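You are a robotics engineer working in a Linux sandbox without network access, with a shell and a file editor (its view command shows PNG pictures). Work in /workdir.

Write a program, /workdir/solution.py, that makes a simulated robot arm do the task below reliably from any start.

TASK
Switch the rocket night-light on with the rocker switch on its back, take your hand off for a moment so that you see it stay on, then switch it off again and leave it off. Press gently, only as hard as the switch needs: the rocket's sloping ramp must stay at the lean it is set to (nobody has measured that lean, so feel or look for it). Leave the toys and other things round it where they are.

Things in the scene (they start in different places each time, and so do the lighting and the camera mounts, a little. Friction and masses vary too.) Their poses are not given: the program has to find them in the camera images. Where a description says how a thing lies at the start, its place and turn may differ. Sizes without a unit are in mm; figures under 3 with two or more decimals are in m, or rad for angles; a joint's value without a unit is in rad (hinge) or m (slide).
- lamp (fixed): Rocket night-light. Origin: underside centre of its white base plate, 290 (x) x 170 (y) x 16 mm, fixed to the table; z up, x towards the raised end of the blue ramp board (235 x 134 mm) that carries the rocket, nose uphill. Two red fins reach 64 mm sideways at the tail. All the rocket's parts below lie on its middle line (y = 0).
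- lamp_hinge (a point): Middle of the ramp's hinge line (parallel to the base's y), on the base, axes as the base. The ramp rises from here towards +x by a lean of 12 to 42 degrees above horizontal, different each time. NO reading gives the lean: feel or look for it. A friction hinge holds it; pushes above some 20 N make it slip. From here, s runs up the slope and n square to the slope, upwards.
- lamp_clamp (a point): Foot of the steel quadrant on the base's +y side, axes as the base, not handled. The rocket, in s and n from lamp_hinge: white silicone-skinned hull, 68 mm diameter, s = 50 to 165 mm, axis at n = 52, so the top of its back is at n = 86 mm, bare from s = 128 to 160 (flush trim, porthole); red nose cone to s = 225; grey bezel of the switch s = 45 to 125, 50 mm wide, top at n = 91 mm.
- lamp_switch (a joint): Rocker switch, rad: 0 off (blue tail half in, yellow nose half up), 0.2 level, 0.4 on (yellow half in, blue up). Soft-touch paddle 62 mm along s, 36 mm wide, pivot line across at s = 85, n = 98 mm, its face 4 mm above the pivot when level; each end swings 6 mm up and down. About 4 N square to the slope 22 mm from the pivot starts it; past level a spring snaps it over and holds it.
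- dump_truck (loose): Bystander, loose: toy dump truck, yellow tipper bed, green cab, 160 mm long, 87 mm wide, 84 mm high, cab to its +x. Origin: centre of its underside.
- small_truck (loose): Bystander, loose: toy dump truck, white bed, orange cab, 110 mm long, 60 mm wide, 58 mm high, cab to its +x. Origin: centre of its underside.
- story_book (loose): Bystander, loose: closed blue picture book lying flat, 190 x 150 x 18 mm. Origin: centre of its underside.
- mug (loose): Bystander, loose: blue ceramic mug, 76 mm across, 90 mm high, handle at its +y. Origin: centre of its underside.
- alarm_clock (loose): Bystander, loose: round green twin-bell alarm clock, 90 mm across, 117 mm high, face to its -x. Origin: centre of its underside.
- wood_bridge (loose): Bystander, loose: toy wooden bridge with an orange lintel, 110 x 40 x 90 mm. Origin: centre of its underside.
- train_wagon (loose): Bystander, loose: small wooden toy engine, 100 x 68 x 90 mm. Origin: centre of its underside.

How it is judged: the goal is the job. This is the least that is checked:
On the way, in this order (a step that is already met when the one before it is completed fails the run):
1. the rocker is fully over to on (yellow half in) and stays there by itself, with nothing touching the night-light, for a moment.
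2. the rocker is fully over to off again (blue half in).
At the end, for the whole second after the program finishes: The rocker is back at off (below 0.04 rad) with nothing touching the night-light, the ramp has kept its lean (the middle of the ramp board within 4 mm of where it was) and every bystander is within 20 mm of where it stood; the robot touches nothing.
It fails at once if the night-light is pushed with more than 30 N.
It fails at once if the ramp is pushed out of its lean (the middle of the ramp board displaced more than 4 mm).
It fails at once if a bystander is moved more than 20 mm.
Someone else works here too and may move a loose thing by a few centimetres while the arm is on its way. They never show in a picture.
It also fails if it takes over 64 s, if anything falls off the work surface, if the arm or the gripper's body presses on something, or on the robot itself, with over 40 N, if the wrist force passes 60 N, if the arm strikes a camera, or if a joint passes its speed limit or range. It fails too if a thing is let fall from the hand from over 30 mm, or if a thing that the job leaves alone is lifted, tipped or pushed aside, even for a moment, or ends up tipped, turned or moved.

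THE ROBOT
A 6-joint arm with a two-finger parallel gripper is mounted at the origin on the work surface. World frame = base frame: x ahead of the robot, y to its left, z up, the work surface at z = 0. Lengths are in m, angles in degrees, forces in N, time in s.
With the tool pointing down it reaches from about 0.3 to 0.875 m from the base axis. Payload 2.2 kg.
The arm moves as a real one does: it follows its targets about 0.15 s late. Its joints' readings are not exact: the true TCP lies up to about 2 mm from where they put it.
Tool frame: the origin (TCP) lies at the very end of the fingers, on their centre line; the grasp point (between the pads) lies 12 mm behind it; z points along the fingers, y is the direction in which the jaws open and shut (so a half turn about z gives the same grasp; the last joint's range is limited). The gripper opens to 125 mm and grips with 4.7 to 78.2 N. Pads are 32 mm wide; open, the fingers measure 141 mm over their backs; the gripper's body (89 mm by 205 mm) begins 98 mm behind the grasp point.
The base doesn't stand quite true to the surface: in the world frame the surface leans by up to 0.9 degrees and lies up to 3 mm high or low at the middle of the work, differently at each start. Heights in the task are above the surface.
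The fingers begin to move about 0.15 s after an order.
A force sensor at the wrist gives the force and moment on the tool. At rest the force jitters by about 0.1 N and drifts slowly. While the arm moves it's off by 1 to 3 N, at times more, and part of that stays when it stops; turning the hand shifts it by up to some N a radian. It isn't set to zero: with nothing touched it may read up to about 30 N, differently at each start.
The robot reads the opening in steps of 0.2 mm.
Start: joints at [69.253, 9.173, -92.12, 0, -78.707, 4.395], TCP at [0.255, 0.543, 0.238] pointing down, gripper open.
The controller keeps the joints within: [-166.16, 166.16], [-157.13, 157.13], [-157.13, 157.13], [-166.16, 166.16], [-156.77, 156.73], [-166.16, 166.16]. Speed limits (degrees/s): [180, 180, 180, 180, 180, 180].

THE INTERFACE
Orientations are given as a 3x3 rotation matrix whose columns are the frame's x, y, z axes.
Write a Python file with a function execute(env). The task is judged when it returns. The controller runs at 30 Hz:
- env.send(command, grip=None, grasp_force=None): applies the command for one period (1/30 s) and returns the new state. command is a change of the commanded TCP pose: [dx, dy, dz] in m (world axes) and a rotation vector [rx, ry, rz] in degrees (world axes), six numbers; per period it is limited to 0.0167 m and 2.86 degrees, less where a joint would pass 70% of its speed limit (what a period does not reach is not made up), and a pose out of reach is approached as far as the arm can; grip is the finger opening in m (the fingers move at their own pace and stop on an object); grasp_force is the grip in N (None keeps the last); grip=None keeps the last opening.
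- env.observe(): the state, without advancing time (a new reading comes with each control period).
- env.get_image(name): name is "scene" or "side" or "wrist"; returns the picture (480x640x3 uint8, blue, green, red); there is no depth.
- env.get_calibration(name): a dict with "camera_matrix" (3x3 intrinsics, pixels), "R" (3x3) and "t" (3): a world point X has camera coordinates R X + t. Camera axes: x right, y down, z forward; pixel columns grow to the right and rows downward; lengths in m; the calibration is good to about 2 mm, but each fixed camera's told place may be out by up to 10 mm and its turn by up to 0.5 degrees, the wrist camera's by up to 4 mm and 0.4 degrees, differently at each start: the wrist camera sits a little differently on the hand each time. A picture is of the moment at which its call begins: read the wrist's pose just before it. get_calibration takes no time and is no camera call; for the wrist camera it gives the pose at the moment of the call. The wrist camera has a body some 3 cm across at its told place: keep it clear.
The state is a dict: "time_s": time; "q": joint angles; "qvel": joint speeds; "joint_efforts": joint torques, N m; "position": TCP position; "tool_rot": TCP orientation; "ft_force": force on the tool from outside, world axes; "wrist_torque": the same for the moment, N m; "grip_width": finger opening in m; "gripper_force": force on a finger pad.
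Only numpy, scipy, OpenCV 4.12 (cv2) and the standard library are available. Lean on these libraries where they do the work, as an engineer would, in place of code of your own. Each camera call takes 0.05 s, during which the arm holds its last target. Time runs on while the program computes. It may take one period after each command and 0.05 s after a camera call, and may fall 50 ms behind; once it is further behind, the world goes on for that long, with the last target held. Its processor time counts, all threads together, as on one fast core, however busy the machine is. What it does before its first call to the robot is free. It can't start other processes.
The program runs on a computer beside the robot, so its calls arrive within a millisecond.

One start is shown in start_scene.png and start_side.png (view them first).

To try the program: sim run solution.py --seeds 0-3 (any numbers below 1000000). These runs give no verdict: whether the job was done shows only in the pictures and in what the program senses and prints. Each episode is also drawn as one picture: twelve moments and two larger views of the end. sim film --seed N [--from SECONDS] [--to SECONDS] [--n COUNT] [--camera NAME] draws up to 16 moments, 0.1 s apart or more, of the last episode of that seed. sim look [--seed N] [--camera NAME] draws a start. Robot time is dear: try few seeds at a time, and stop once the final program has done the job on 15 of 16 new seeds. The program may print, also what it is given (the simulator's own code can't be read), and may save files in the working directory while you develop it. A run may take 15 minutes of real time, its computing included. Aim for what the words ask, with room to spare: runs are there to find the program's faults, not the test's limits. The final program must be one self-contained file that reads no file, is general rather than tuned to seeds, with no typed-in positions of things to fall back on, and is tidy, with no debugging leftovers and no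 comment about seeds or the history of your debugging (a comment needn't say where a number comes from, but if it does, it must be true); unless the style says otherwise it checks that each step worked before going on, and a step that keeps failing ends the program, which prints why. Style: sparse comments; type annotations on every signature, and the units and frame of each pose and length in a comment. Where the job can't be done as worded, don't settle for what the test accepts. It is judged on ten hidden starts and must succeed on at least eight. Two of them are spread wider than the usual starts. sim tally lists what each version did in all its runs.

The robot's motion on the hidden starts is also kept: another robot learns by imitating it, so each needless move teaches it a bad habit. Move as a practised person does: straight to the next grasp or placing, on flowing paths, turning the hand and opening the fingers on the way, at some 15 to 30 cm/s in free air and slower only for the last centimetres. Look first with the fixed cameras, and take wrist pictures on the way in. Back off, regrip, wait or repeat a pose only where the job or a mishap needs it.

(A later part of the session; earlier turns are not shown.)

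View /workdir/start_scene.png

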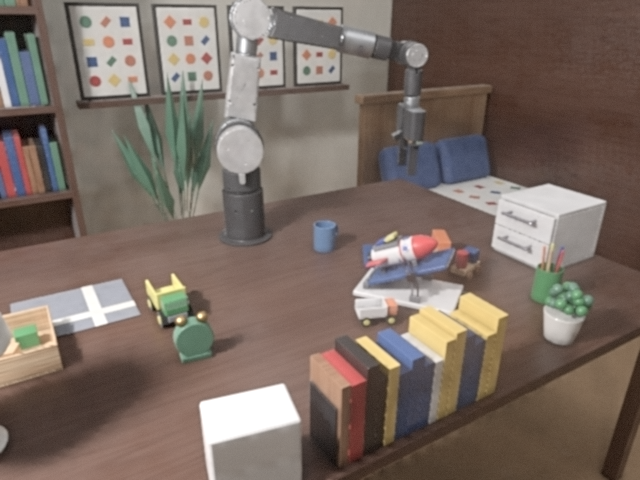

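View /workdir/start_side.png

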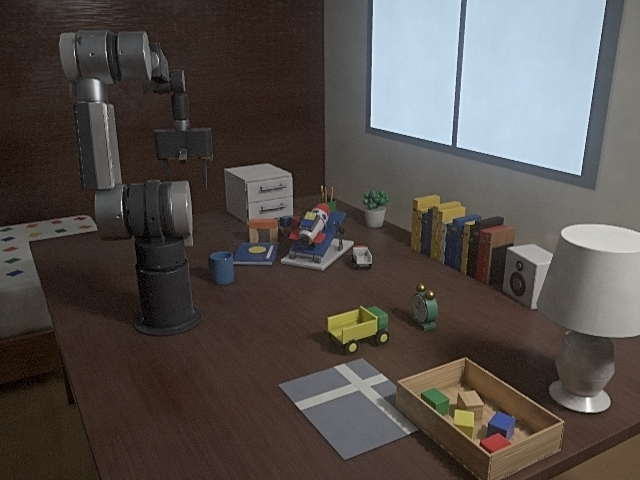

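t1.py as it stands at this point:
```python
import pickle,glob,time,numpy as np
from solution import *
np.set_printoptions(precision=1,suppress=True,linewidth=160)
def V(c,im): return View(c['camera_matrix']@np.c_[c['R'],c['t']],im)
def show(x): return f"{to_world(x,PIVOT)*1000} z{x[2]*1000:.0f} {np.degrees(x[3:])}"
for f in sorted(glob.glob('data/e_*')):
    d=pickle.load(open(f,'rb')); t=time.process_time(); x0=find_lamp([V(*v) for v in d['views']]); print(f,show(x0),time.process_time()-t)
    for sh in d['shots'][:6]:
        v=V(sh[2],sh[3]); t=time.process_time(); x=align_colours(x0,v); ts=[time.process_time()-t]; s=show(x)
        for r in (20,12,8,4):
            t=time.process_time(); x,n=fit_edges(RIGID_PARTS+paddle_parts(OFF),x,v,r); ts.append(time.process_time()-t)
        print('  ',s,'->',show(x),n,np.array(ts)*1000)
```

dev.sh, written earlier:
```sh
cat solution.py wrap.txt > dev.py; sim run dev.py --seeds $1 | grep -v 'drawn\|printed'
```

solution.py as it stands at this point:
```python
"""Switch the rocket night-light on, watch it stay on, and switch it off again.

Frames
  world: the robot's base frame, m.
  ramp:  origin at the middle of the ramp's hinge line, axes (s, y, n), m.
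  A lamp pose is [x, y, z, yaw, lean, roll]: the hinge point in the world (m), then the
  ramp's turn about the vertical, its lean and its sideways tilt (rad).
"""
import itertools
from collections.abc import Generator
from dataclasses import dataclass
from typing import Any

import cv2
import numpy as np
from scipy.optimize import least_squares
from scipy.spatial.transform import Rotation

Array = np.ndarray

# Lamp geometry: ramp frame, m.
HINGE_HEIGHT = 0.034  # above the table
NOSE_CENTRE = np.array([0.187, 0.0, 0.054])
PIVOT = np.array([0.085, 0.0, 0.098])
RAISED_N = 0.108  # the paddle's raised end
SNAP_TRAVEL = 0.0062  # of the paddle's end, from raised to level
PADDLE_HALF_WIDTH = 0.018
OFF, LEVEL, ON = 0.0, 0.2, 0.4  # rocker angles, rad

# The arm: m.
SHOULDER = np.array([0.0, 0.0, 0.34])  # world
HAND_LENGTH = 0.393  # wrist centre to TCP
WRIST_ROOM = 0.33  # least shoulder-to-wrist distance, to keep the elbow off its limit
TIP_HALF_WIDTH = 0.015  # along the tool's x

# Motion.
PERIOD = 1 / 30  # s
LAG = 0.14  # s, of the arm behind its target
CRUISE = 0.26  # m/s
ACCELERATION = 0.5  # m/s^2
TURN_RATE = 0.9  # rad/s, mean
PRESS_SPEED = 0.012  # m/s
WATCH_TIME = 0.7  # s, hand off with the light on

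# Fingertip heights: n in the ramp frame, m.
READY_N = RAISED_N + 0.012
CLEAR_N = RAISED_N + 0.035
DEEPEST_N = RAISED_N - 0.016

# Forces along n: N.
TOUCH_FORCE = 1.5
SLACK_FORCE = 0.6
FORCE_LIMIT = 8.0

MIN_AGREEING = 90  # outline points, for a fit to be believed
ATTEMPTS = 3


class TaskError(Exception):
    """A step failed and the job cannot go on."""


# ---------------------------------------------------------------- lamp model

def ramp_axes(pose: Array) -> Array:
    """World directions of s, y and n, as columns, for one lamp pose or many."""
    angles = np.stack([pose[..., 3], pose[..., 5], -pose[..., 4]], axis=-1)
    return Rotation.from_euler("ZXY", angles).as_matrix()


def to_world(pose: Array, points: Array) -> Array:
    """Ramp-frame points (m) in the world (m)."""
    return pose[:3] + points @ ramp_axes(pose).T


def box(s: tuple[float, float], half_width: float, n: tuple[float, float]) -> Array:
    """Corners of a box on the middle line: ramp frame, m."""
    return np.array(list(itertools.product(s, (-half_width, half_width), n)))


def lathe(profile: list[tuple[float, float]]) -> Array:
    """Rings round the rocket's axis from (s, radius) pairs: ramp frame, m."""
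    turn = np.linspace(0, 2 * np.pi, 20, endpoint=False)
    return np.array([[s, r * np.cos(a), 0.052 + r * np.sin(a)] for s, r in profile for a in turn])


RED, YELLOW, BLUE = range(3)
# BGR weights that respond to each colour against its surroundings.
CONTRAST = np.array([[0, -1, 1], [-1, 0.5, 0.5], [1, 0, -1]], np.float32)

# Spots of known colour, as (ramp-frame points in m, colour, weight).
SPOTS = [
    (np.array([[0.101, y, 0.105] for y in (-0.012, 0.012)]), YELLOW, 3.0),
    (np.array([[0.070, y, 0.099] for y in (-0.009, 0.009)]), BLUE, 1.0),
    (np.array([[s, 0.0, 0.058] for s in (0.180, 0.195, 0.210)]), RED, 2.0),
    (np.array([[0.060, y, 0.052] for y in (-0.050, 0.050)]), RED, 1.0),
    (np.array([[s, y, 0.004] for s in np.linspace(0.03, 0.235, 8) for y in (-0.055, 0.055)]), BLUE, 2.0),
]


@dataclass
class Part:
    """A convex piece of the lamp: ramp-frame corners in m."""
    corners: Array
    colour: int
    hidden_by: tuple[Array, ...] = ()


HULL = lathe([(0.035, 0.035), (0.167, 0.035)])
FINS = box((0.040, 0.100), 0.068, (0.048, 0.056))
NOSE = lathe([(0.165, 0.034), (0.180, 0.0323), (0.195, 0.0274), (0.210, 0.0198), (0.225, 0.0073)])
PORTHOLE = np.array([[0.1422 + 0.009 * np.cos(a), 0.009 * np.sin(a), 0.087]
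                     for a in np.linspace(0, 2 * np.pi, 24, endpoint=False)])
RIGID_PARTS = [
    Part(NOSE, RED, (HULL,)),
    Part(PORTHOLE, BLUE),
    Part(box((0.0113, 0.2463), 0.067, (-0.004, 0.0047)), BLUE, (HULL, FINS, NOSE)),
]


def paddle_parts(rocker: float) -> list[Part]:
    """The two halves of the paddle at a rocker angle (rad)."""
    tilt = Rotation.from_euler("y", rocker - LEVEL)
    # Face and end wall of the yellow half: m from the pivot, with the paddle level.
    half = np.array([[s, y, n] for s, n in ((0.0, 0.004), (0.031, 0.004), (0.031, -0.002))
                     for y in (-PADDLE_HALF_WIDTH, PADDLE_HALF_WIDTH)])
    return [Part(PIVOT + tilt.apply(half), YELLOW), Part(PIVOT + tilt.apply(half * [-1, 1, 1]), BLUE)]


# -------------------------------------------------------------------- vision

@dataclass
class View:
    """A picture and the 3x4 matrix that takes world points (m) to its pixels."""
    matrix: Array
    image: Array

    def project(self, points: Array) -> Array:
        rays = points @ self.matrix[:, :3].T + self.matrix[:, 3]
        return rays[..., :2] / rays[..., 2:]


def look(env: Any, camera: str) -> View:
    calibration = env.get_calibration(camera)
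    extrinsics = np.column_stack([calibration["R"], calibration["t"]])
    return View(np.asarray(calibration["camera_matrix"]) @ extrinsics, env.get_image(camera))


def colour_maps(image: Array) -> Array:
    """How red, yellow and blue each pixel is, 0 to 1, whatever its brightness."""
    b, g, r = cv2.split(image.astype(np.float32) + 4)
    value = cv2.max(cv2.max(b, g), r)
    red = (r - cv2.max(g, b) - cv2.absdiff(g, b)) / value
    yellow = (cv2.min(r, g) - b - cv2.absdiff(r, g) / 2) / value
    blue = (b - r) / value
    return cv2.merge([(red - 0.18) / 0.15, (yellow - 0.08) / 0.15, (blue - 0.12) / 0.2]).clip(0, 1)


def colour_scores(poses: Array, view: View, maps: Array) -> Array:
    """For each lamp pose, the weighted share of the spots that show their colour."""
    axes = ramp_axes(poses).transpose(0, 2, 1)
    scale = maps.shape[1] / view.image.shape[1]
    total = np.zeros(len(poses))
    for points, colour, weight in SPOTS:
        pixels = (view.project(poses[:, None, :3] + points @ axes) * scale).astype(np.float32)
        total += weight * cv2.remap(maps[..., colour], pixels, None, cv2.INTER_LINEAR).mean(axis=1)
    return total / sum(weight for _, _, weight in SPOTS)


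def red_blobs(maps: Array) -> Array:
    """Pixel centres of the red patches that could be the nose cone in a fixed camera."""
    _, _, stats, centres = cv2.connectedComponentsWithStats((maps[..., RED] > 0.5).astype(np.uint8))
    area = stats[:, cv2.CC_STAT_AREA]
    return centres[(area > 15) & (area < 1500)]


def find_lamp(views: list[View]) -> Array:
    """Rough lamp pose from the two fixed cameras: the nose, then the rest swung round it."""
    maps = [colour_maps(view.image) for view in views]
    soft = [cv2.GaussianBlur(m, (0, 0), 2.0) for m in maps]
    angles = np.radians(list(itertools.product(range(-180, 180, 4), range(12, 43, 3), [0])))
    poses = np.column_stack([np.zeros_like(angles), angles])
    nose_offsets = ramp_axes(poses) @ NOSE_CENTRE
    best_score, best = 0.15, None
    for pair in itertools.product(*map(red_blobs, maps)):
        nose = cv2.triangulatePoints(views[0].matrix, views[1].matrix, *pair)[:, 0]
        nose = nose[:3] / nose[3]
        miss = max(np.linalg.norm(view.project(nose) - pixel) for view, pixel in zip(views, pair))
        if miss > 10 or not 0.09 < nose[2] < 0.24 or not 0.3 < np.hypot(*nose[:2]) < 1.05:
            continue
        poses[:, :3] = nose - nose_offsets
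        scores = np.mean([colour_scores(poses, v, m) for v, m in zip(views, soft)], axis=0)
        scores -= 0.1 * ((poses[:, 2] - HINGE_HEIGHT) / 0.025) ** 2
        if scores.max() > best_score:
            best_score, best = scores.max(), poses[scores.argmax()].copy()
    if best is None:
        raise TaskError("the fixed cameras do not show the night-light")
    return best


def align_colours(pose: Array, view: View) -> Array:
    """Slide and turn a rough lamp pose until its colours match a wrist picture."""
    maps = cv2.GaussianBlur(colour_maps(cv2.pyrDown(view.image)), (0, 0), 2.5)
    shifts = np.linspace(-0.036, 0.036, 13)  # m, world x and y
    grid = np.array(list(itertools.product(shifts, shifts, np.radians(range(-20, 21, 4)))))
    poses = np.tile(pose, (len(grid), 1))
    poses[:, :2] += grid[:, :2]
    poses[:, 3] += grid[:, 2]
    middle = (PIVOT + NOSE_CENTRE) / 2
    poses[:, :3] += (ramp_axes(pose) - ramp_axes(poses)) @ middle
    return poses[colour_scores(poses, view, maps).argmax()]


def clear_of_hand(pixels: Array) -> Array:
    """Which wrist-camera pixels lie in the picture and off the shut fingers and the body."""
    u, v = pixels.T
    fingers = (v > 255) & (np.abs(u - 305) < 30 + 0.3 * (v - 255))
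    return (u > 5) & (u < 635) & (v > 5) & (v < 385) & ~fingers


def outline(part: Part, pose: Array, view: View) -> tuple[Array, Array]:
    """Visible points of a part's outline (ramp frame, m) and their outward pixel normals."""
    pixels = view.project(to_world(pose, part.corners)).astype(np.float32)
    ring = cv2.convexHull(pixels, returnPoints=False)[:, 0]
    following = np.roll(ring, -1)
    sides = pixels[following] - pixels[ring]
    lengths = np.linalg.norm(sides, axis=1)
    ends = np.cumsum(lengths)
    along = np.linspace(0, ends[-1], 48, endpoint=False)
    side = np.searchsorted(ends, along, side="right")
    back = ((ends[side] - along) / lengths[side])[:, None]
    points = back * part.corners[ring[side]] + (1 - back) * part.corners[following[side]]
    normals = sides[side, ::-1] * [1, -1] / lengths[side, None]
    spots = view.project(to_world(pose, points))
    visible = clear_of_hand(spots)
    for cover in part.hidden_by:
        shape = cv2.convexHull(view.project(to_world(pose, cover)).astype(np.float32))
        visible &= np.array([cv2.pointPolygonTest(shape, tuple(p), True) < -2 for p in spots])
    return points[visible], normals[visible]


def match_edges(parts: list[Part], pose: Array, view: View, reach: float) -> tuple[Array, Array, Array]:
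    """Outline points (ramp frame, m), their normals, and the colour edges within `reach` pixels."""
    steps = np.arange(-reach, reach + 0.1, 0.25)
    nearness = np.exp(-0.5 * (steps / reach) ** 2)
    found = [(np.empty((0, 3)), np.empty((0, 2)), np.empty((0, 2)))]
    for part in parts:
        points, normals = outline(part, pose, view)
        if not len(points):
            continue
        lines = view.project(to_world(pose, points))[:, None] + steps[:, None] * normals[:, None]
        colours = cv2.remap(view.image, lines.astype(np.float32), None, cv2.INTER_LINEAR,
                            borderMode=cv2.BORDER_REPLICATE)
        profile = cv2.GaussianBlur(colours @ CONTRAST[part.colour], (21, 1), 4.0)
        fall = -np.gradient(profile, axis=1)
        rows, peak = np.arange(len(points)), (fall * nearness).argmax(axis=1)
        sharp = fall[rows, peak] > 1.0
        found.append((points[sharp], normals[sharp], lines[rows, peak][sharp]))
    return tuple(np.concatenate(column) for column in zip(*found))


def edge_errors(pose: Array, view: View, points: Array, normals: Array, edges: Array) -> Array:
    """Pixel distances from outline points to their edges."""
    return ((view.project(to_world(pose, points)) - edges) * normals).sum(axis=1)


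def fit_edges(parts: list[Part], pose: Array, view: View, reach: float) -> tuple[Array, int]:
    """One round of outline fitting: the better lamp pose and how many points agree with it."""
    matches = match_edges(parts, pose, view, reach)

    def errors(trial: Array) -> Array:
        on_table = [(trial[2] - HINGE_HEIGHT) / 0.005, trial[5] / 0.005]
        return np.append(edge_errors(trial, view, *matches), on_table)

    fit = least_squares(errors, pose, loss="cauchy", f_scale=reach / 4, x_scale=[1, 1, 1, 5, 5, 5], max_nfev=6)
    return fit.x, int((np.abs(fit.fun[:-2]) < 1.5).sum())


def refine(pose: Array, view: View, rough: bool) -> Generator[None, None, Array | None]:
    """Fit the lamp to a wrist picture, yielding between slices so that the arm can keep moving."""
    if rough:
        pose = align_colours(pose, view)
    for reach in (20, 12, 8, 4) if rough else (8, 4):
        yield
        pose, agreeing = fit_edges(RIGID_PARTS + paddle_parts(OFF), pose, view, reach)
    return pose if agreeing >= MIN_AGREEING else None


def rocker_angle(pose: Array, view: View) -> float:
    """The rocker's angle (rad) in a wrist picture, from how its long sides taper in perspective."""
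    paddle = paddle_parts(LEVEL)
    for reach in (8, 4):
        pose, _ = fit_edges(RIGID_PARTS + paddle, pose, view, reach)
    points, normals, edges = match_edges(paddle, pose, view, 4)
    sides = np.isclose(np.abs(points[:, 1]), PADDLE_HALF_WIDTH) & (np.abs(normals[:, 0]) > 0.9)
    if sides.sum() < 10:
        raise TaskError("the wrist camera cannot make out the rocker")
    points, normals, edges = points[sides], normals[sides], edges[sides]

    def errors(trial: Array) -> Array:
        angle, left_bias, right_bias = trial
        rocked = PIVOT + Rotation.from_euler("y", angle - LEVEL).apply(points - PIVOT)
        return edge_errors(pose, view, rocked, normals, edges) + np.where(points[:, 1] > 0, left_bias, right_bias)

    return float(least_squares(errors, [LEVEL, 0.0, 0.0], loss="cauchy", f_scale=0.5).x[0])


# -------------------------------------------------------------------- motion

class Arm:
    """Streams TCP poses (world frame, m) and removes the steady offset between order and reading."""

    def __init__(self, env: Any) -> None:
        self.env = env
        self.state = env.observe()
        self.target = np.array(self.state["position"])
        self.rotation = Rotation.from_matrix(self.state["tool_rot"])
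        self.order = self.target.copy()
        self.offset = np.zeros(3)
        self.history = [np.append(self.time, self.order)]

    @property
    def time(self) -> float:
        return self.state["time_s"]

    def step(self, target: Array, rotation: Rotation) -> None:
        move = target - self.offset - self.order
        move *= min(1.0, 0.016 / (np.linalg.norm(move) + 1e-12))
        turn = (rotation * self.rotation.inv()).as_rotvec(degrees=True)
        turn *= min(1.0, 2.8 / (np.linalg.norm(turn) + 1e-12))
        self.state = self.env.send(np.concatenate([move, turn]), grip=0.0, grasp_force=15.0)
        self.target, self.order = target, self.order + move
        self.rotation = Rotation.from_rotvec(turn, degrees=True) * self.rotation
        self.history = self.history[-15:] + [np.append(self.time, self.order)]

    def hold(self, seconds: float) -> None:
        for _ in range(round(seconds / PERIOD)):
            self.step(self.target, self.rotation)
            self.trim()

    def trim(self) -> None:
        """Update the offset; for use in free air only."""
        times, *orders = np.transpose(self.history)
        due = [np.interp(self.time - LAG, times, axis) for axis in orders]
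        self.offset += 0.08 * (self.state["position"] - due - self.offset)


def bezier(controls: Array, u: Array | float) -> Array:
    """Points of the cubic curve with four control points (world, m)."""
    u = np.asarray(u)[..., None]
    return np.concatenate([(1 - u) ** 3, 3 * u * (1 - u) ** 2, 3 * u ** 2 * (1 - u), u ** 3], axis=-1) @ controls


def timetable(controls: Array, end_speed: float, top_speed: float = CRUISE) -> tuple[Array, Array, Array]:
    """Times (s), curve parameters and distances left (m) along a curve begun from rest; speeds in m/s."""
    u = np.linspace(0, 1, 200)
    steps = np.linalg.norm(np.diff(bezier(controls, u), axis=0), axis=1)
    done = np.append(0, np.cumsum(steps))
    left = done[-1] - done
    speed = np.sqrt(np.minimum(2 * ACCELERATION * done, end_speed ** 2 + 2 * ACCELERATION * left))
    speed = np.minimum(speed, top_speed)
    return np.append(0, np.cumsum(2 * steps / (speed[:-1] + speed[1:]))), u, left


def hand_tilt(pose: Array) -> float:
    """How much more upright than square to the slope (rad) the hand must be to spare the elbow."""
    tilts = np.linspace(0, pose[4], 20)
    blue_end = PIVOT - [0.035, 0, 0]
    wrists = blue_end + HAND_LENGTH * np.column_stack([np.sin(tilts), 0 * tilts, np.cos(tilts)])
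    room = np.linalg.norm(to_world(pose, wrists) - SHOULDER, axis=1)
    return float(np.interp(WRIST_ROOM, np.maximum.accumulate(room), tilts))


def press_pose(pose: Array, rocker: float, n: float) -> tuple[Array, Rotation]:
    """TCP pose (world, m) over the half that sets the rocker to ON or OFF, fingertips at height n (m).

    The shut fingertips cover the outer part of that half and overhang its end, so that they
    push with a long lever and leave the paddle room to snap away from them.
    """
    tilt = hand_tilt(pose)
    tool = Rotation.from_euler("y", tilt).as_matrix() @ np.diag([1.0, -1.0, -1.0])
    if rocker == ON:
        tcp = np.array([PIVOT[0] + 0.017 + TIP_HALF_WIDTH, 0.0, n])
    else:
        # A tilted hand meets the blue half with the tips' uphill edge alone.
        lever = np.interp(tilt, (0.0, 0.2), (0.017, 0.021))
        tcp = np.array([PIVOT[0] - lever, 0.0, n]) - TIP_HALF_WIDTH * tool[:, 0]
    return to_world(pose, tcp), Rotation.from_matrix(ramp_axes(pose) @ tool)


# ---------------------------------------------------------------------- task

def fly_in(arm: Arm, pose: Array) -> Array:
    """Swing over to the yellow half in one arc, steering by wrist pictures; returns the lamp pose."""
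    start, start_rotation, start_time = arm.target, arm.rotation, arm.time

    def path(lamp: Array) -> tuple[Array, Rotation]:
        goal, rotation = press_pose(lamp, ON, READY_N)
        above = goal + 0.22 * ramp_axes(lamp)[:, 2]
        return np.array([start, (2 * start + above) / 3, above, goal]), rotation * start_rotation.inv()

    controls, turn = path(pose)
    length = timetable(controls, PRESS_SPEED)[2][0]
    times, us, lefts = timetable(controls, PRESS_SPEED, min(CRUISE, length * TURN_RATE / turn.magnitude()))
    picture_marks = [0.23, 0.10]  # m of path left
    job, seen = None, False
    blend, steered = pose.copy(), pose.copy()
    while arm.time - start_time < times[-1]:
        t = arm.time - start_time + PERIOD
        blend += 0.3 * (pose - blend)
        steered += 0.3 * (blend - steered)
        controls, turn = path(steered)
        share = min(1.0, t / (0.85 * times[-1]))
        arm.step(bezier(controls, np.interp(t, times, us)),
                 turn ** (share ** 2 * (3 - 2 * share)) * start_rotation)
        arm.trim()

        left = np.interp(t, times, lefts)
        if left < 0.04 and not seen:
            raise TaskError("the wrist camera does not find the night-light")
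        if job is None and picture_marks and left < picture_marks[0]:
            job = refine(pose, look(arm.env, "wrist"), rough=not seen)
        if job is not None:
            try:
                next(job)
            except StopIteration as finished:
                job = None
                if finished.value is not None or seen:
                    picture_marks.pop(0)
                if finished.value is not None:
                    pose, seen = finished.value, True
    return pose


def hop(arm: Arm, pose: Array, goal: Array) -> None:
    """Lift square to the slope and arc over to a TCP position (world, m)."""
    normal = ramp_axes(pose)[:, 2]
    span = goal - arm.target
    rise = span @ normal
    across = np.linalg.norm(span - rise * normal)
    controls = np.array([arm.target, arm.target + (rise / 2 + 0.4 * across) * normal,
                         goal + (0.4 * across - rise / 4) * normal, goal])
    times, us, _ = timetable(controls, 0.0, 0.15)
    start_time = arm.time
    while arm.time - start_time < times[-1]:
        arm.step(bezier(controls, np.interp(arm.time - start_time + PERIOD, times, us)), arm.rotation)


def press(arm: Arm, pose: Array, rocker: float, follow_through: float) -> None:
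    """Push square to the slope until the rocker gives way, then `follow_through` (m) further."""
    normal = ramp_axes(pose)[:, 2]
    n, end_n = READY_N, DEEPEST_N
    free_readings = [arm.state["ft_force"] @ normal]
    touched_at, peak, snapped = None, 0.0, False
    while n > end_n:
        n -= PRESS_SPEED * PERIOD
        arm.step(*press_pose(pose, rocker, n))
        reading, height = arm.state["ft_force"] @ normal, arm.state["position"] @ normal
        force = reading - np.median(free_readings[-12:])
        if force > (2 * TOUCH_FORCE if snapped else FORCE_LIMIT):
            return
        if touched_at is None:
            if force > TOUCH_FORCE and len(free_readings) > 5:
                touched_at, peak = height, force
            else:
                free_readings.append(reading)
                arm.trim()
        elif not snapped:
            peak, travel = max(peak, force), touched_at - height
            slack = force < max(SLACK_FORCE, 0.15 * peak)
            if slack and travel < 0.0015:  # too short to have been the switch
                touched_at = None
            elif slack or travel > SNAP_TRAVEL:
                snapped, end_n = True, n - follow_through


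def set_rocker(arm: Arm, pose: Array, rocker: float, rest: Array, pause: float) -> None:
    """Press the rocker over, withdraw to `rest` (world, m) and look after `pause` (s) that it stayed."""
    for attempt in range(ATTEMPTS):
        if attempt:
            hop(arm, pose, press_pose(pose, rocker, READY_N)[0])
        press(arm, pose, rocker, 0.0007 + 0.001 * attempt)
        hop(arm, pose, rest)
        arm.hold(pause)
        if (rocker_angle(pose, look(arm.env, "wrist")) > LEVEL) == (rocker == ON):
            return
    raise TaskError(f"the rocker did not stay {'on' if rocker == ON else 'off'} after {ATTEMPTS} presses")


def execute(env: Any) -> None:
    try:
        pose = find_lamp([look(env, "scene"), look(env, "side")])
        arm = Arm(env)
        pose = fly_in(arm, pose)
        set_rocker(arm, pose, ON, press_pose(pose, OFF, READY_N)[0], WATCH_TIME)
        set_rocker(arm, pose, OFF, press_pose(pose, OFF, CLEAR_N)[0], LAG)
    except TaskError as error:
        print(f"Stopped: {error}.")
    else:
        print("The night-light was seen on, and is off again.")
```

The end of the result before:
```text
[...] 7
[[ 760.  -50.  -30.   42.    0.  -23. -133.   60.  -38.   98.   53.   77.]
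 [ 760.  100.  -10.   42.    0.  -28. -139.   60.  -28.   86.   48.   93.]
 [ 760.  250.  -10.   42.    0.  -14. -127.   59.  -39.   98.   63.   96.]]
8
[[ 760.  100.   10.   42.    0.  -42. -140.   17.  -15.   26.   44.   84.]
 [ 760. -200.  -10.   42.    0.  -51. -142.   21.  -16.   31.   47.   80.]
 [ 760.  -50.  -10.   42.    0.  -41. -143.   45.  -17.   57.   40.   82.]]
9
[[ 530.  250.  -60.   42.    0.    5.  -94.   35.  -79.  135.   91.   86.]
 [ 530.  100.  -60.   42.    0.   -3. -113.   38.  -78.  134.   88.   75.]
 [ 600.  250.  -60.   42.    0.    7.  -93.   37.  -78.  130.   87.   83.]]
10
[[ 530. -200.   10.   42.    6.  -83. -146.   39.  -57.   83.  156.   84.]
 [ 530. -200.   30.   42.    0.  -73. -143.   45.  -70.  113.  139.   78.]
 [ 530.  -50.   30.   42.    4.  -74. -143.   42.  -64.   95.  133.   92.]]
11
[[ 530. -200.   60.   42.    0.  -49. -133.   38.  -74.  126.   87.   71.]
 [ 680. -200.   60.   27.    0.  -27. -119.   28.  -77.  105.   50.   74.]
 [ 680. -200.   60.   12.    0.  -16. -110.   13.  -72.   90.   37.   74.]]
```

```bash
cd /workdir; python3 - <<'E'
s=open('solution.py').read()
def rep(a,b):
    global s
    assert s.count(a)==1,a
    s=s.replace(a,b)
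rep("WRIST_ROOM = 0.33 ","WRIST_ROOM = 0.34 ")
rep("TIP_HALF_WIDTH = 0.015  # along the tool's x\n","TIP_HALF_WIDTH = 0.015  # along the tool's x\nMAX_HAND_LEAN = 0.5  # rad from vertical\n")
rep("tilts = np.linspace(0, pose[4], 20)","tilts = np.linspace(max(0.0, pose[4] - MAX_HAND_LEAN), pose[4], 20)")
rep("must be to spare the elbow","is held, to keep the arm unfolded")
rep("DEEPEST_N = RAISED_N - 0.016","DEEPEST_N = RAISED_N - 0.022")
rep("0.85 * times","0.8 * times")
rep("[0.23, 0.10]","[0.21, 0.07]")
a=s.index("def press(arm"); b=s.index("def execute")
s=s[:a]+'''def press(arm: Arm, pose: Array, rocker: float, follow_through: float) -> float | None:
    """Push square to the slope until the rocker gives way, then `follow_through` (m) further.

    Returns how far along n (m) the paddle lay above where it was expected, or None if it did not give way.
    """
    normal = ramp_axes(pose)[:, 2]
    expected = press_pose(pose, rocker, RAISED_N)[0]
    n, end_n = READY_N, DEEPEST_N
    free_readings = [arm.state["ft_force"] @ normal]
    touched_at, peak, snapped = None, 0.0, False
    while n > end_n:
        n -= PRESS_SPEED * PERIOD
        arm.step(*press_pose(pose, rocker, n))
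        reading, height = arm.state["ft_force"] @ normal, (arm.state["position"] - expected) @ normal
        force = reading - np.median(free_readings[-12:])
        if force > (2 * TOUCH_FORCE if snapped else FORCE_LIMIT):
            break
        if touched_at is None:
            if force > TOUCH_FORCE and len(free_readings) > 5:
                touched_at, peak = height, force
            else:
                free_readings.append(reading)
                arm.trim()
        elif not snapped:
            peak, travel = max(peak, force), touched_at - height
            slack = force < max(SLACK_FORCE, 0.15 * peak)
            if slack and travel < 0.0015:  # too short to have been the switch
                touched_at = None
            elif slack or travel > SNAP_TRAVEL:
                snapped, end_n = True, n - follow_through
    return touched_at if snapped else None


def set_rocker(arm: Arm, pose: Array, rocker: float, rest_n: float, pause: float) -> Array:
    """Press the rocker to ON or OFF, withdraw to height `rest_n` (m) over the blue half and see
    after `pause` (s) that it has stayed. Returns the lamp pose, its height corrected by touch."""
    for attempt in range(ATTEMPTS):
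        if attempt:
            hop(arm, pose, press_pose(pose, rocker, READY_N)[0])
        height_error = press(arm, pose, rocker, 0.0007 + 0.001 * attempt) or 0.0
        felt = np.append(to_world(pose, np.array([0.0, 0.0, height_error])), pose[3:])
        hop(arm, pose, press_pose(felt, OFF, rest_n)[0])
        arm.hold(pause)
        if (rocker_angle(pose, look(arm.env, "wrist")) > LEVEL) == (rocker == ON):
            return felt
    raise TaskError(f"the rocker did not stay {'on' if rocker == ON else 'off'} after {ATTEMPTS} presses")


'''+s[b:]
rep("set_rocker(arm, pose, ON, press_pose(pose, OFF, READY_N)[0], WATCH_TIME)","pose = set_rocker(arm, pose, ON, READY_N, WATCH_TIME)")
rep("set_rocker(arm, pose, OFF, press_pose(pose, OFF, CLEAR_N)[0], LAG)","set_rocker(arm, pose, OFF, CLEAR_N, LAG)")
open('solution.py','w').write(s)
E
OMP_NUM_THREADS=1 OPENBLAS_NUM_THREADS=1 python3 sweep.py;  for s in 18 15 0; do bash dev.sh $s; done
```

```text
x y yaw lean tilt q2 q3 q4 q5 q6 v clear
4
[[ 530.  -50.  -10.   42.   27.  -48. -143.   10.  -62.   44.   54.   78.]
 [ 530.  100.   10.   42.   26.  -46. -143.    8.  -60.   31.   51.   93.]
 [ 530.  -50.   10.   42.   25.  -56. -141.    7.  -60.   24.   68.   76.]]
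5
[[ 530. -200.   10.   42.   13.  -72. -141.   28.  -57.   70.  109.   84.]
 [ 530.  -50.   30.   42.   13.  -64. -138.   30.  -61.   80.   96.   92.]
 [ 530. -200.   30.   42.   13.  -62. -137.   32.  -65.   97.   95.   78.]]
6
[[ 600. -200.  -30.   42.   13.  -47. -145.   24.  -43.   61.   49.   86.]
 [ 530.  250.   10.   42.   18.  -41. -145.   20.  -52.   51.   47.   92.]
 [ 600.  100.  -10.   42.   13.  -38. -145.   28.  -49.   64.   51.   91.]]
7
[[ 680.  100.  -30.   42.   13.  -13. -123.   34.  -53.   89.   62.   94.]
 [ 680. -200.  -60.   42.   13.  -13. -116.   34.  -55.   93.   55.   87.]
 [ 600. -200.  -60.   42.   13.  -19. -127.   34.  -57.   96.   59.   79.]]
8
[[ 760.  100.   10.   42.   13.  -30. -128.    9.  -34.   19.   36.   84.]
 [ 760. -200.  -10.   42.   13.  -38. -130.   12.  -34.   23.   38.   80.]
 [ 760.  250.   10.   42.   13.  -19. -124.   16.  -34.   31.   31.   82.]]
9
[[ 530.  250.  -60.   42.   13.    6.  -95.   26.  -79.  128.   86.   81.]
 [ 530.  250.  -60.   27.    0.    4.  -98.   25.  -77.  125.   82.   77.]
 [ 530.  100.  -60.   42.   13.   -3. -114.   28.  -73.  124.   82.   87.]]
10
[[ 530. -200.   10.   42.   13.  -72. -141.   28.  -57.   70.  109.   84.]
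 [ 530.  -50.   30.   42.   13.  -64. -138.   30.  -61.   80.   96.   92.]
 [ 530. -200.   30.   42.   13.  -62. -137.   32.  -65.   97.   95.   78.]]
11
[[ 530. -200.   60.   42.   13.  -44. -129.   28.  -77.  119.   71.   71.]
 [ 680. -200.   60.   27.    0.  -27. -119.   28.  -77.  105.   50.   74.]
 [ 680. -200.   60.   12.    0.  -16. -110.   13.  -72.   90.   37.   74.]]
seed 18: ran (10.55 s, 0.48 s of it while the program computed)
  peaks (forces smoothed over 0.04 s; joint_speed as a share of its limit): {'wrist_N': 4.02, 'joint_speed': 0.25}
    The night-light was seen on, and is off again.
    data/r_284869.pkl lamp [567.4 112.7  37.8] [-5.7 41.6  0.4] tilt 13 coarse err [ 5.5 19.6  3.9] [-6.3  0.4]
    agree [134, 168, 167, 169, 183, 187, 142, 146, 143, 154] angles [0.34, 0.1] q3 -137
     press: touch [117.2   0.  106.5] err [0.2 0.  1.3] depth 7.5 F 1.5 2.7 3.0 2.5 2.5 2.5 2.4 2.2 2.3 2.2 2.1 1.5 1.1 0.6 0.3 0.1 -0.5 -0.2 -0.2 -0.3 -0.4 -0.8 -1.8 -1.6 -1.0 -0.4
     press: touch [ 49.6   0.1 108.4] err [0.2 0.1 1.8] depth 6.3 F 3.6 4.3 4.2 4.2 4.2 3.9 3.4 3.0 2.4 1.8 1.2 0.4 -0.3 -0.1 -0.2 -0.7 -0.5 -0.4 -0.8 -0.8 -0.5 -1.2 -0.8
1 run
seed 15: ran (10.68 s, 0.58 s of it while the program computed)
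  peaks (forces smoothed over 0.04 s; joint_speed as a share of its limit): {'wrist_N': 3.77, 'joint_speed': 0.31}
    The night-light was seen on, and is off again.
    data/r_309808.pkl lamp [592.5 232.   38.7] [-32.6  28.3  -0.2] tilt 0 coarse err [-12.2 -19.9  -4.5] [8.6 1.7]
    agree [63, 122, 140, 160, 79, 173, 156, 155, 160, 163] angles [0.32, 0.02] q3 -112
     press: touch [117.   -0.1 105.1] err [ 0.  -0.1  1.5] depth 8.0 F 2.4 2.5 2.6 2.4 1.9 2.5 2.2 2.0 2.0 2.3 1.8 1.7 1.0 0.5 -0.4 -0.8 -0.6 -0.4 -0.4 -0.6 -0.3 -0.2 -0.8 -0.9 -1.9 -1.5
     press: touch [ 53.    0.  104.5] err [0.  0.  1.8] depth 7.5 F 3.1 3.9 4.3 3.9 3.3 3.4 3.2 2.8 2.7 1.9 1.5 1.2 1.0 0.5 -0.1 0.1 0.2 -0.1 -0.3 -0.3 -0.1 -1.1 -1.3 -0.8 -0.6
1 run
seed 0: ran (10.63 s)
  peaks (forces smoothed over 0.04 s; joint_speed as a share of its limit): {'wrist_N': 3.66, 'joint_speed': 0.28}
    The night-light was seen on, and is off again.
    data/r_287298.pkl lamp [573.3 -62.   35.5] [-6.3 35.8  0.6] tilt 7 coarse err [ -6.6 -12.    5.7] [2.3 0.2]
    agree [162, 173, 171, 185, 193, 194, 149, 150, 157, 157] angles [0.34, 0.07] q3 -136
     press: touch [116.9  -0.  107.7] err [-0.1 -0.   0.9] depth 7.4 F 1.6 2.9 3.6 3.3 3.4 3.1 3.0 3.1 2.8 2.7 2.3 2.0 1.2 -0.1 -0.1 -0.3 -0.3 -0.4 -0.2 -0.1 -0.8 -1.5 -0.9 -1.2 -0.4
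     press: touch [ 50.8  -0.1 108. ] err [ 0.2 -0.1  1.8] depth 7.1 F 2.6 3.4 3.4 3.3 3.1 3.3 3.0 2.6 2.7 2.5 1.7 0.9 0.5 0.0 -0.1 -0.3 -0.5 -0.7 -1.1 -0.7 -0.8 -1.7 -1.9 -1.8 -1.3
1 run
```

```bash
cd /workdir; cat > t7.py <<'E'
import pickle,glob,numpy as np,time
from solution import *
cv2.setNumThreads(1)
np.set_printoptions(precision=1,suppress=True,linewidth=250)
rng=np.random.default_rng(0)
def run(g):
    try:
        while True: next(g)
    except StopIteration as e: return e.value
for f in sorted(glob.glob('data/r_*')):
    d=pickle.load(open(f,'rb')); x=[e[3] for e in d['ev'] if e[0]=='fly_in'][0]; sh=d['shots']; out=[];ce=[];ts=[]
    for k in range(12):
        vs=[]
        for n,m,im in sh[:2]:
            H=np.eye(3); H[:2,2]=rng.uniform(-5,5,2); vs.append(View(H@m,(im*rng.uniform(.6,1.2)*rng.uniform(.93,1.07,3)).clip(0,255).astype(np.uint8)))
        t=time.process_time()
        try: c=find_lamp(vs)
        except TaskError: out.append(-1); continue
        ts.append(time.process_time()-t); ce.append([np.linalg.norm(to_world(c,PIVOT)-to_world(x,PIVOT))*1000,*abs(np.degrees(c-x)[3:5])])
        r=run(refine(c,View(*sh[2][1:]),True))
        r2=run(refine(c if r is None else r,View(*sh[3][1:]),r is None))
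        out.append((-2 if r is None else round(float(np.linalg.norm(to_world(r,PIVOT)-to_world(x,PIVOT))*1000)),-2 if r2 is None else round(float(np.linalg.norm(to_world(r2,PIVOT)-to_world(x,PIVOT))*1000))))
    T=np.array([s['time_s'] for s,_ in d['log']]); 
    print(f,np.max(ce,0),'%.2f'%max(ts),out,'t0 %.2f'%T[0],[(round(float(T[i]),1),round(float(g),2)) for i,g in enumerate(np.diff(T)) if g>.04])
P=np.array([s['position'] for s,_ in d['log']]); print((np.linalg.norm(np.diff(P,axis=0),axis=1)/np.diff(T)*100)[::2].round().astype(int))
E
OMP_NUM_THREADS=1 OPENBLAS_NUM_THREADS=1 python3 t7.py; sim film --seed 18 --n 12 --camera side
```

```text
data/r_284869.pkl [73.1 14.3  2.6] 0.87 [(3, 0), (3, 0), (3, 0), (3, 0), (3, 0), (3, 0), (3, 0), (-2, -2), (3, 0), (3, 0), (3, 0), (3, 0)] t0 0.62 [(2.2, 0.08), (2.8, 0.08), (6.7, 0.08)]
data/r_287298.pkl [36.3  6.3  6.2] 0.19 [(1, 0), (1, 0), (1, 0), (1, 0), (1, 0), (1, 0), (1, 0), (1, 0), (1, 0), (1, 0), (1, 0), (1, 0)] t0 0.13 [(2.5, 0.08), (3.0, 0.08), (6.7, 0.08)]
data/r_287396.pkl [26.5 12.   6.6] 0.19 [(0, 0), (1, 0), (1, 0), (0, 0), (0, 0), (0, 0), (0, 0), (1, 0), (1, 0), (1, 0), (1, 0), (0, 0)] t0 0.23 [(2.0, 0.08), (2.5, 0.08), (6.1, 0.08)]
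data/r_297826.pkl [25.5  4.   4.8] 0.95 [(2, 0), (2, 0), (2, 0), (2, 0), (2, 0), (2, 0), (2, 0), (2, 0), (2, 0), (2, 0), (2, 0), (2, 0)] t0 0.25 [(2.4, 0.08), (2.8, 0.08), (6.7, 0.08)]
data/r_308501.pkl [51.3 15.5  3.2] 0.08 [(1, 0), (1, 0), (1, 0), (1, 0), (1, 0), (1, 0), (1, 0), (1, 0), (1, 0), (1, 0), (1, 0), (1, 0)] t0 0.23 [(2.0, 0.08), (2.5, 0.08), (6.4, 0.08)]
data/r_309808.pkl [239.4  27.4  16.3] 0.30 [(5, 2), (5, 2), (5, 3), (5, 2), (5, 1), (6, 3), (5, 2), (6, 1), (5, 3), (6, 4), (-2, -2), (5, 1)] t0 0.72 [(2.3, 0.08), (2.8, 0.08), (6.8, 0.08)]
[ 0  1  4  7  9 12 15 19 22 24 25 26 26 26 26 26 26 26 26 26 26 26 26 26 25 16 30 31 27 26 26 25 16 25 26 19 14 11  7  4  2  2  1  1  1  2  3  2  2  1  1  1  1  1  1  1  1  1  1  1  1  1  1  1  2  2  2  1  0  1  5 10 13 15 15 16 15 13 10  7  5  2  1
  0  0  0  0  0  0  0  0  0  0  1  1  2  1  1  1  1  1  1  1  1  1  1  1  1  1  1  2  1  2  1  1  1  1  1  1  3  7 11 15 13  9  5  2]
picture: /workdir/pics/part_0_18.png
```

View /workdir/pics/part_0_18.png

```bash
cd /workdir; cat > t8.py <<'E'
import pickle,glob,numpy as np
from solution import *
rows=[]
for f in ('284869','309808','308501'):
    d=pickle.load(open(f'data/r_{f}.pkl','rb')); x=[e[3] for e in d['ev'] if e[0]=='fly_in'][0]; c=[e[3] for e in d['ev'] if e[0]=='find_lamp'][0]; row=[]
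    for n,m,im in d['shots'][:2]:
        v=View(m,im); u,w=v.project(to_world(x,PIVOT)).astype(int); mp=colour_maps(im)
        print(f,n,colour_scores(np.array([x,c]),v,cv2.GaussianBlur(mp,(0,0),2)),len(red_blobs(mp)))
        for I in (im,(mp[...,::-1]*255).astype(np.uint8)):
            J=cv2.resize(I[w-45:w+55,u-50:u+70],None,fx=4,fy=4,interpolation=cv2.INTER_CUBIC)
            for p,_,_ in SPOTS:
                for q in v.project(to_world(x,p)): cv2.circle(J,tuple(((q-[u-50,w-45]+.5)*4).astype(int)),2,(255,255,255),-1)
            row.append(J)
    rows.append(np.hstack(row))
cv2.imwrite('/tmp/m.png',np.vstack(rows))
E
python3 t8.py
```

View /tmp/m.png

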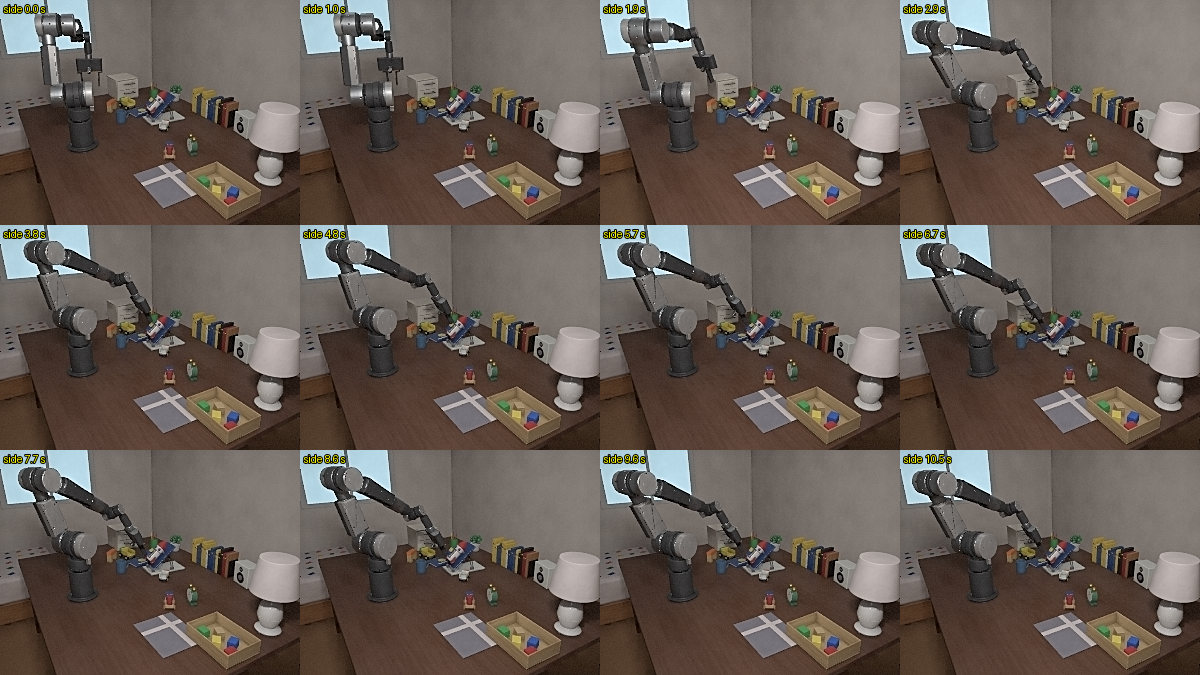

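```text
284869 scene [0.30076562 0.23823888] 29
284869 side [0.59439488 0.75789905] 9
309808 scene [0.37616658 0.37083455] 15
309808 side [0.47945098 0.60964919] 10
308501 scene [0.44745585 0.42098309] 14
308501 side [0.42662673 0.6000891 ] 10
```

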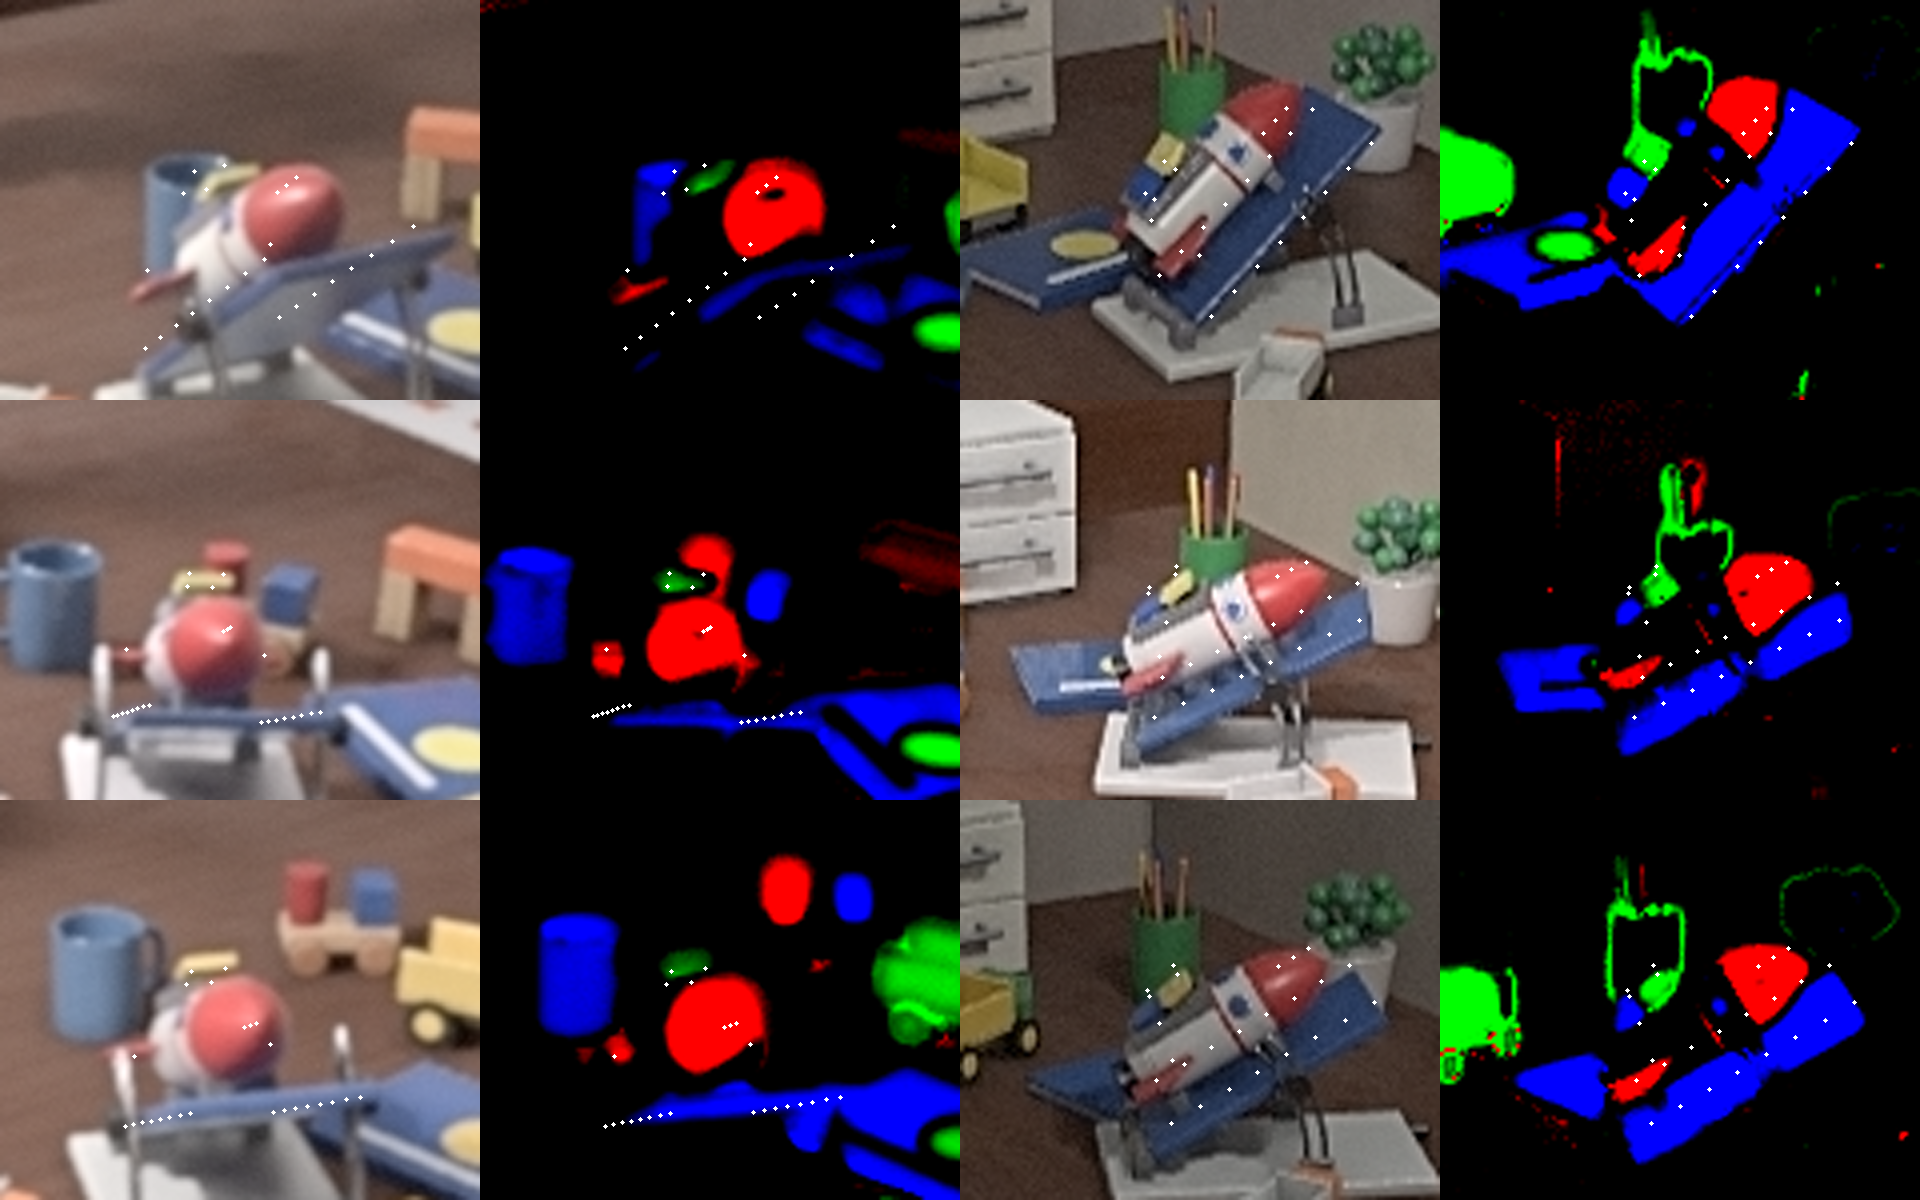

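```bash
cd /workdir; python3 - <<'E'
s=open('solution.py').read()
def rep(a,b):
    global s
    assert s.count(a)==1,a
    s=s.replace(a,b)
a=s.index("def red_blobs"); b=s.index("def find_lamp")
s=s[:a]+'''def red_blobs(image: Array) -> Array:
    """Pixel centres of the red patches of about the nose cone's size in a fixed camera."""
    b, g, r = cv2.split(image.astype(np.float32))
    redness = ((r - cv2.max(g, b) - cv2.absdiff(g, b)) / (r + 20)).clip(0, 0.45)
    response = cv2.GaussianBlur(redness, (0, 0), 5.0) - cv2.blur(redness, (45, 45))
    peaks = (response == cv2.dilate(response, np.ones((9, 9), np.uint8))) & (response > 0.04)
    return np.argwhere(peaks)[:, ::-1].astype(float)


'''+s[b:]
rep('''    maps = [colour_maps(view.image) for view in views]
    soft = [cv2.GaussianBlur(m, (0, 0), 2.0) for m in maps]
''','''    maps = [cv2.GaussianBlur(colour_maps(view.image), (0, 0), 2.0) for view in views]
''')
rep("*map(red_blobs, maps)","*(red_blobs(view.image) for view in views)")
rep('''        miss = max(np.linalg.norm(view.project(nose) - pixel) for view, pixel in zip(views, pair))
        if miss > 10 or''','''        misses = [pixel - view.project(nose) for view, pixel in zip(views, pair)]
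        if np.abs(misses).max() > 10 or''')
rep('''np.mean([colour_scores(poses, v, m) for v, m in zip(views, soft)], axis=0)''','''np.mean([colour_scores(poses, view.shifted(miss), colours)
                          for view, miss, colours in zip(views, misses, maps)], axis=0)''')
rep('''        return rays[..., :2] / rays[..., 2:]
''','''        return rays[..., :2] / rays[..., 2:]

    def shifted(self, pixels: Array) -> "View":
        """The same picture with every projection moved by some pixels."""
        return View(self.matrix + np.outer([*pixels, 0.0], self.matrix[2]), self.image)
''')
rep("np.linspace(-0.036, 0.036, 13)","np.linspace(-0.056, 0.056, 15)")
rep("range(-20, 21, 4)","range(-30, 31, 6)")
rep("(0, 0), 2.5)","(0, 0), 3.0)")
rep("TOUCH_FORCE = 1.5","TOUCH_FORCE = 1.3")
rep("Array = np.ndarray\n","Array = np.ndarray\ncv2.setNumThreads(1)\n")
open('solution.py','w').write(s)
E
sed -i 's/range(12)/range(20)/' t7.py; OMP_NUM_THREADS=1 OPENBLAS_NUM_THREADS=1 python3 t7.py | head -6; OMP_NUM_THREADS=1 OPENBLAS_NUM_THREADS=1 python3 t1.py
```

```text
data/r_284869.pkl [537.2 102.3  29.6] 0.46 [(-2, -2), (3, 0), (3, 0), (-2, -2), (3, 0), (-2, -2), (3, 0), (3, 0), (-2, -2), (3, 0), (3, 0), (3, 0), (3, 0), (-2, -2), (-2, -2), (-2, -2), (-2, -2), (-2, -2), (3, 0), (3, 0)] t0 0.62 [(2.2, 0.08), (2.8, 0.08), (6.7, 0.08)]
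data/r_287298.pkl [26.3  5.7  3.2] 0.93 [(1, 0), (1, 0), (1, 0), (1, 0), (1, 0), (1, 0), (1, 0), (1, 0), (1, 0), (1, 0), (1, 0), (1, 0), (1, 0), (1, 0), (1, 0), (1, 0), (1, 0), (1, 0), (1, 0), (1, 0)] t0 0.13 [(2.5, 0.08), (3.0, 0.08), (6.7, 0.08)]
data/r_287396.pkl [28.5 12.   3.6] 0.56 [(0, 0), (0, 0), (0, 0), (0, 0), (0, 0), (0, 0), (1, 0), (0, 0), (1, 0), (0, 0), (0, 0), (1, 0), (1, 0), (1, 0), (0, 0), (0, 0), (0, 0), (1, 0), (1, 0), (0, 0)] t0 0.23 [(2.0, 0.08), (2.5, 0.08), (6.1, 0.08)]
data/r_297826.pkl [26.1  8.   4.8] 0.85 [(2, 0), (2, 0), (2, 0), (2, 0), (2, 0), (2, 0), (2, 0), (2, 0), (2, 0), (2, 0), (2, 0), (2, 0), (2, 0), (2, 0), (2, 0), (2, 0), (2, 0), (2, 0), (2, 0), (2, 0)] t0 0.25 [(2.4, 0.08), (2.8, 0.08), (6.7, 0.08)]
data/r_308501.pkl [49.1 16.5  9.2] 0.49 [(1, 0), (1, 0), (1, 0), (1, 0), (1, 0), (1, 0), (1, 0), (1, 0), (1, 0), (1, 0), (1, 0), (1, 0), (1, 0), (1, 0), (1, 0), (1, 0), (1, 0), (1, 0), (1, 0), (1, 0)] t0 0.23 [(2.0, 0.08), (2.5, 0.08), (6.4, 0.08)]
data/r_309808.pkl [78.1 23.4 10.7] 1.43 [(6, 1), (5, 3), (5, 2), (5, 1), (5, 2), (6, 1), (5, 2), (5, 1), (5, 1), (6, 3), (5, 2), (5, 2), (6, 1), (5, 3), (5, 2), (6, 3), (5, 0), (6, 2), (6, 3), (6, 0)] t0 0.72 [(2.3, 0.08), (2.8, 0.08), (6.8, 0.08)]
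data/e_274042.pkl [610.5  -1.3 143.4] z21 [20. 21.  0.] 0.256245226
   [606.7  -4.8 143.4] z21 [44. 21.  0.] -> [606.2   0.6 150.2] z33 [26.6 15.4 -2.3] 77 [20.3 18.3  8.7  8.5  8.4]
   [607.6  -3.7 143.4] z21 [32. 21.  0.] -> [606.7  -0.3 151. ] z34 [27.  15.1 -0.4] 203 [23.2 14.2  8.7  6.3  6.8]
   [604.8   1.4 143.4] z21 [26. 21.  0.] -> [606.3   0.2 150.9] z34 [27.1 15.1 -0.1] 203 [15.6  8.  21.2  7.1  6.3]
   [604.8   1.4 143.4] z21 [26. 21.  0.] -> [605.7   0.8 151. ] z34 [27.  15.1 -0.1] 190 [26.  10.8  8.5  9.1  7.2]
   [604.8   1.4 143.4] z21 [26. 21.  0.] -> [605.5   1.  150.9] z34 [27.1 15.2 -0.1] 174 [22.2 15.3  6.5  6.1  5.8]
   [604.8   1.4 143.4] z21 [26. 21.  0.] -> [605.8   0.9 151.7] z35 [27.2 15.2 -0.2] 138 [15.1 17.4 20.9 10.1  7.3]
data/e_277155.pkl [539.  -49.8 155.9] z27 [-56.  33.   0.] 0.24980278700000014
   [523.  -65.8 155.9] z27 [-56.  33.   0.] -> [519.7 -62.8 167.8] z40 [-50.   30.7  -0.6] 93 [23.   8.1  7.3  7.6  7. ]
   [518.4 -61.2 155.9] z27 [-50.  33.   0.] -> [522.7 -67.  161.8] z35 [-49.3  29.    0.6] 186 [16.6  9.4 11.3  8.7 10.7]
   [522.2 -65.1 155.9] z27 [-44.  33.   0.] -> [523.9 -66.3 160.9] z34 [-49.2  28.7   0.5] 203 [18.2  7.8  9.2 12.  11.2]
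   [522.2 -65.1 155.9] z27 [-44.  33.   0.] -> [524.7 -65.4 160.4] z34 [-49.1  28.7   0.5] 203 [21.9 11.3 11.1 10.5 10.3]
   [526.4 -61.2 155.9] z27 [-50.  33.   0.] -> [525.1 -64.7 159.7] z33 [-48.8  28.8   0.3] 183 [18.5 12.3  9.5 10.1  8.9]
   [526.4 -61.2 155.9] z27 [-50.  33.   0.] -> [525.3 -64.7 158.4] z31 [-48.8  29.1   0.5] 148 [21.5 10.1  9.   7.7  6.7]
data/e_297826.pkl [508.7 -40.1 152.5] z24 [ 0. 33.  0.] 0.276170075
   [501.9 -43.5 152.5] z24 [12. 33.  0.] -> [503.2 -42.2 159.9] z33 [ 7.8 28.1 -0.1] 56 [19.4  8.4  8.7  8.7  7.6]
   [501.9 -43.5 152.5] z24 [12. 33.  0.] -> [502.8 -40.7 160.4] z34 [ 8.  28.4 -0.1] 205 [19.7  8.8  9.3  7.8  7.5]
   [501.  -37.8 152.5] z24 [ 6. 33.  0.] -> [502.5 -39.5 160.9] z34 [ 8.  28.3  0.2] 206 [18.8  9.5  9.4  6.6  5.1]
   [501.  -37.8 152.5] z24 [ 6. 33.  0.] -> [502.1 -38.9 162. ] z36 [ 8.1 28.   0.1] 193 [15.   8.7  7.6  6.9  6.1]
   [501.  -37.8 152.5] z24 [ 6. 33.  0.] -> [502.1 -38.6 161.9] z35 [ 8.1 28.   0. ] 148 [16.9  7.   9.   6.5  7.2]
   [509.  -37.8 152.5] z24 [ 6. 33.  0.] -> [502.8 -38.4 160.6] z34 [ 8.2 28.5  0. ] 125 [19.7  7.3  6.5  7.3  8.3]
```

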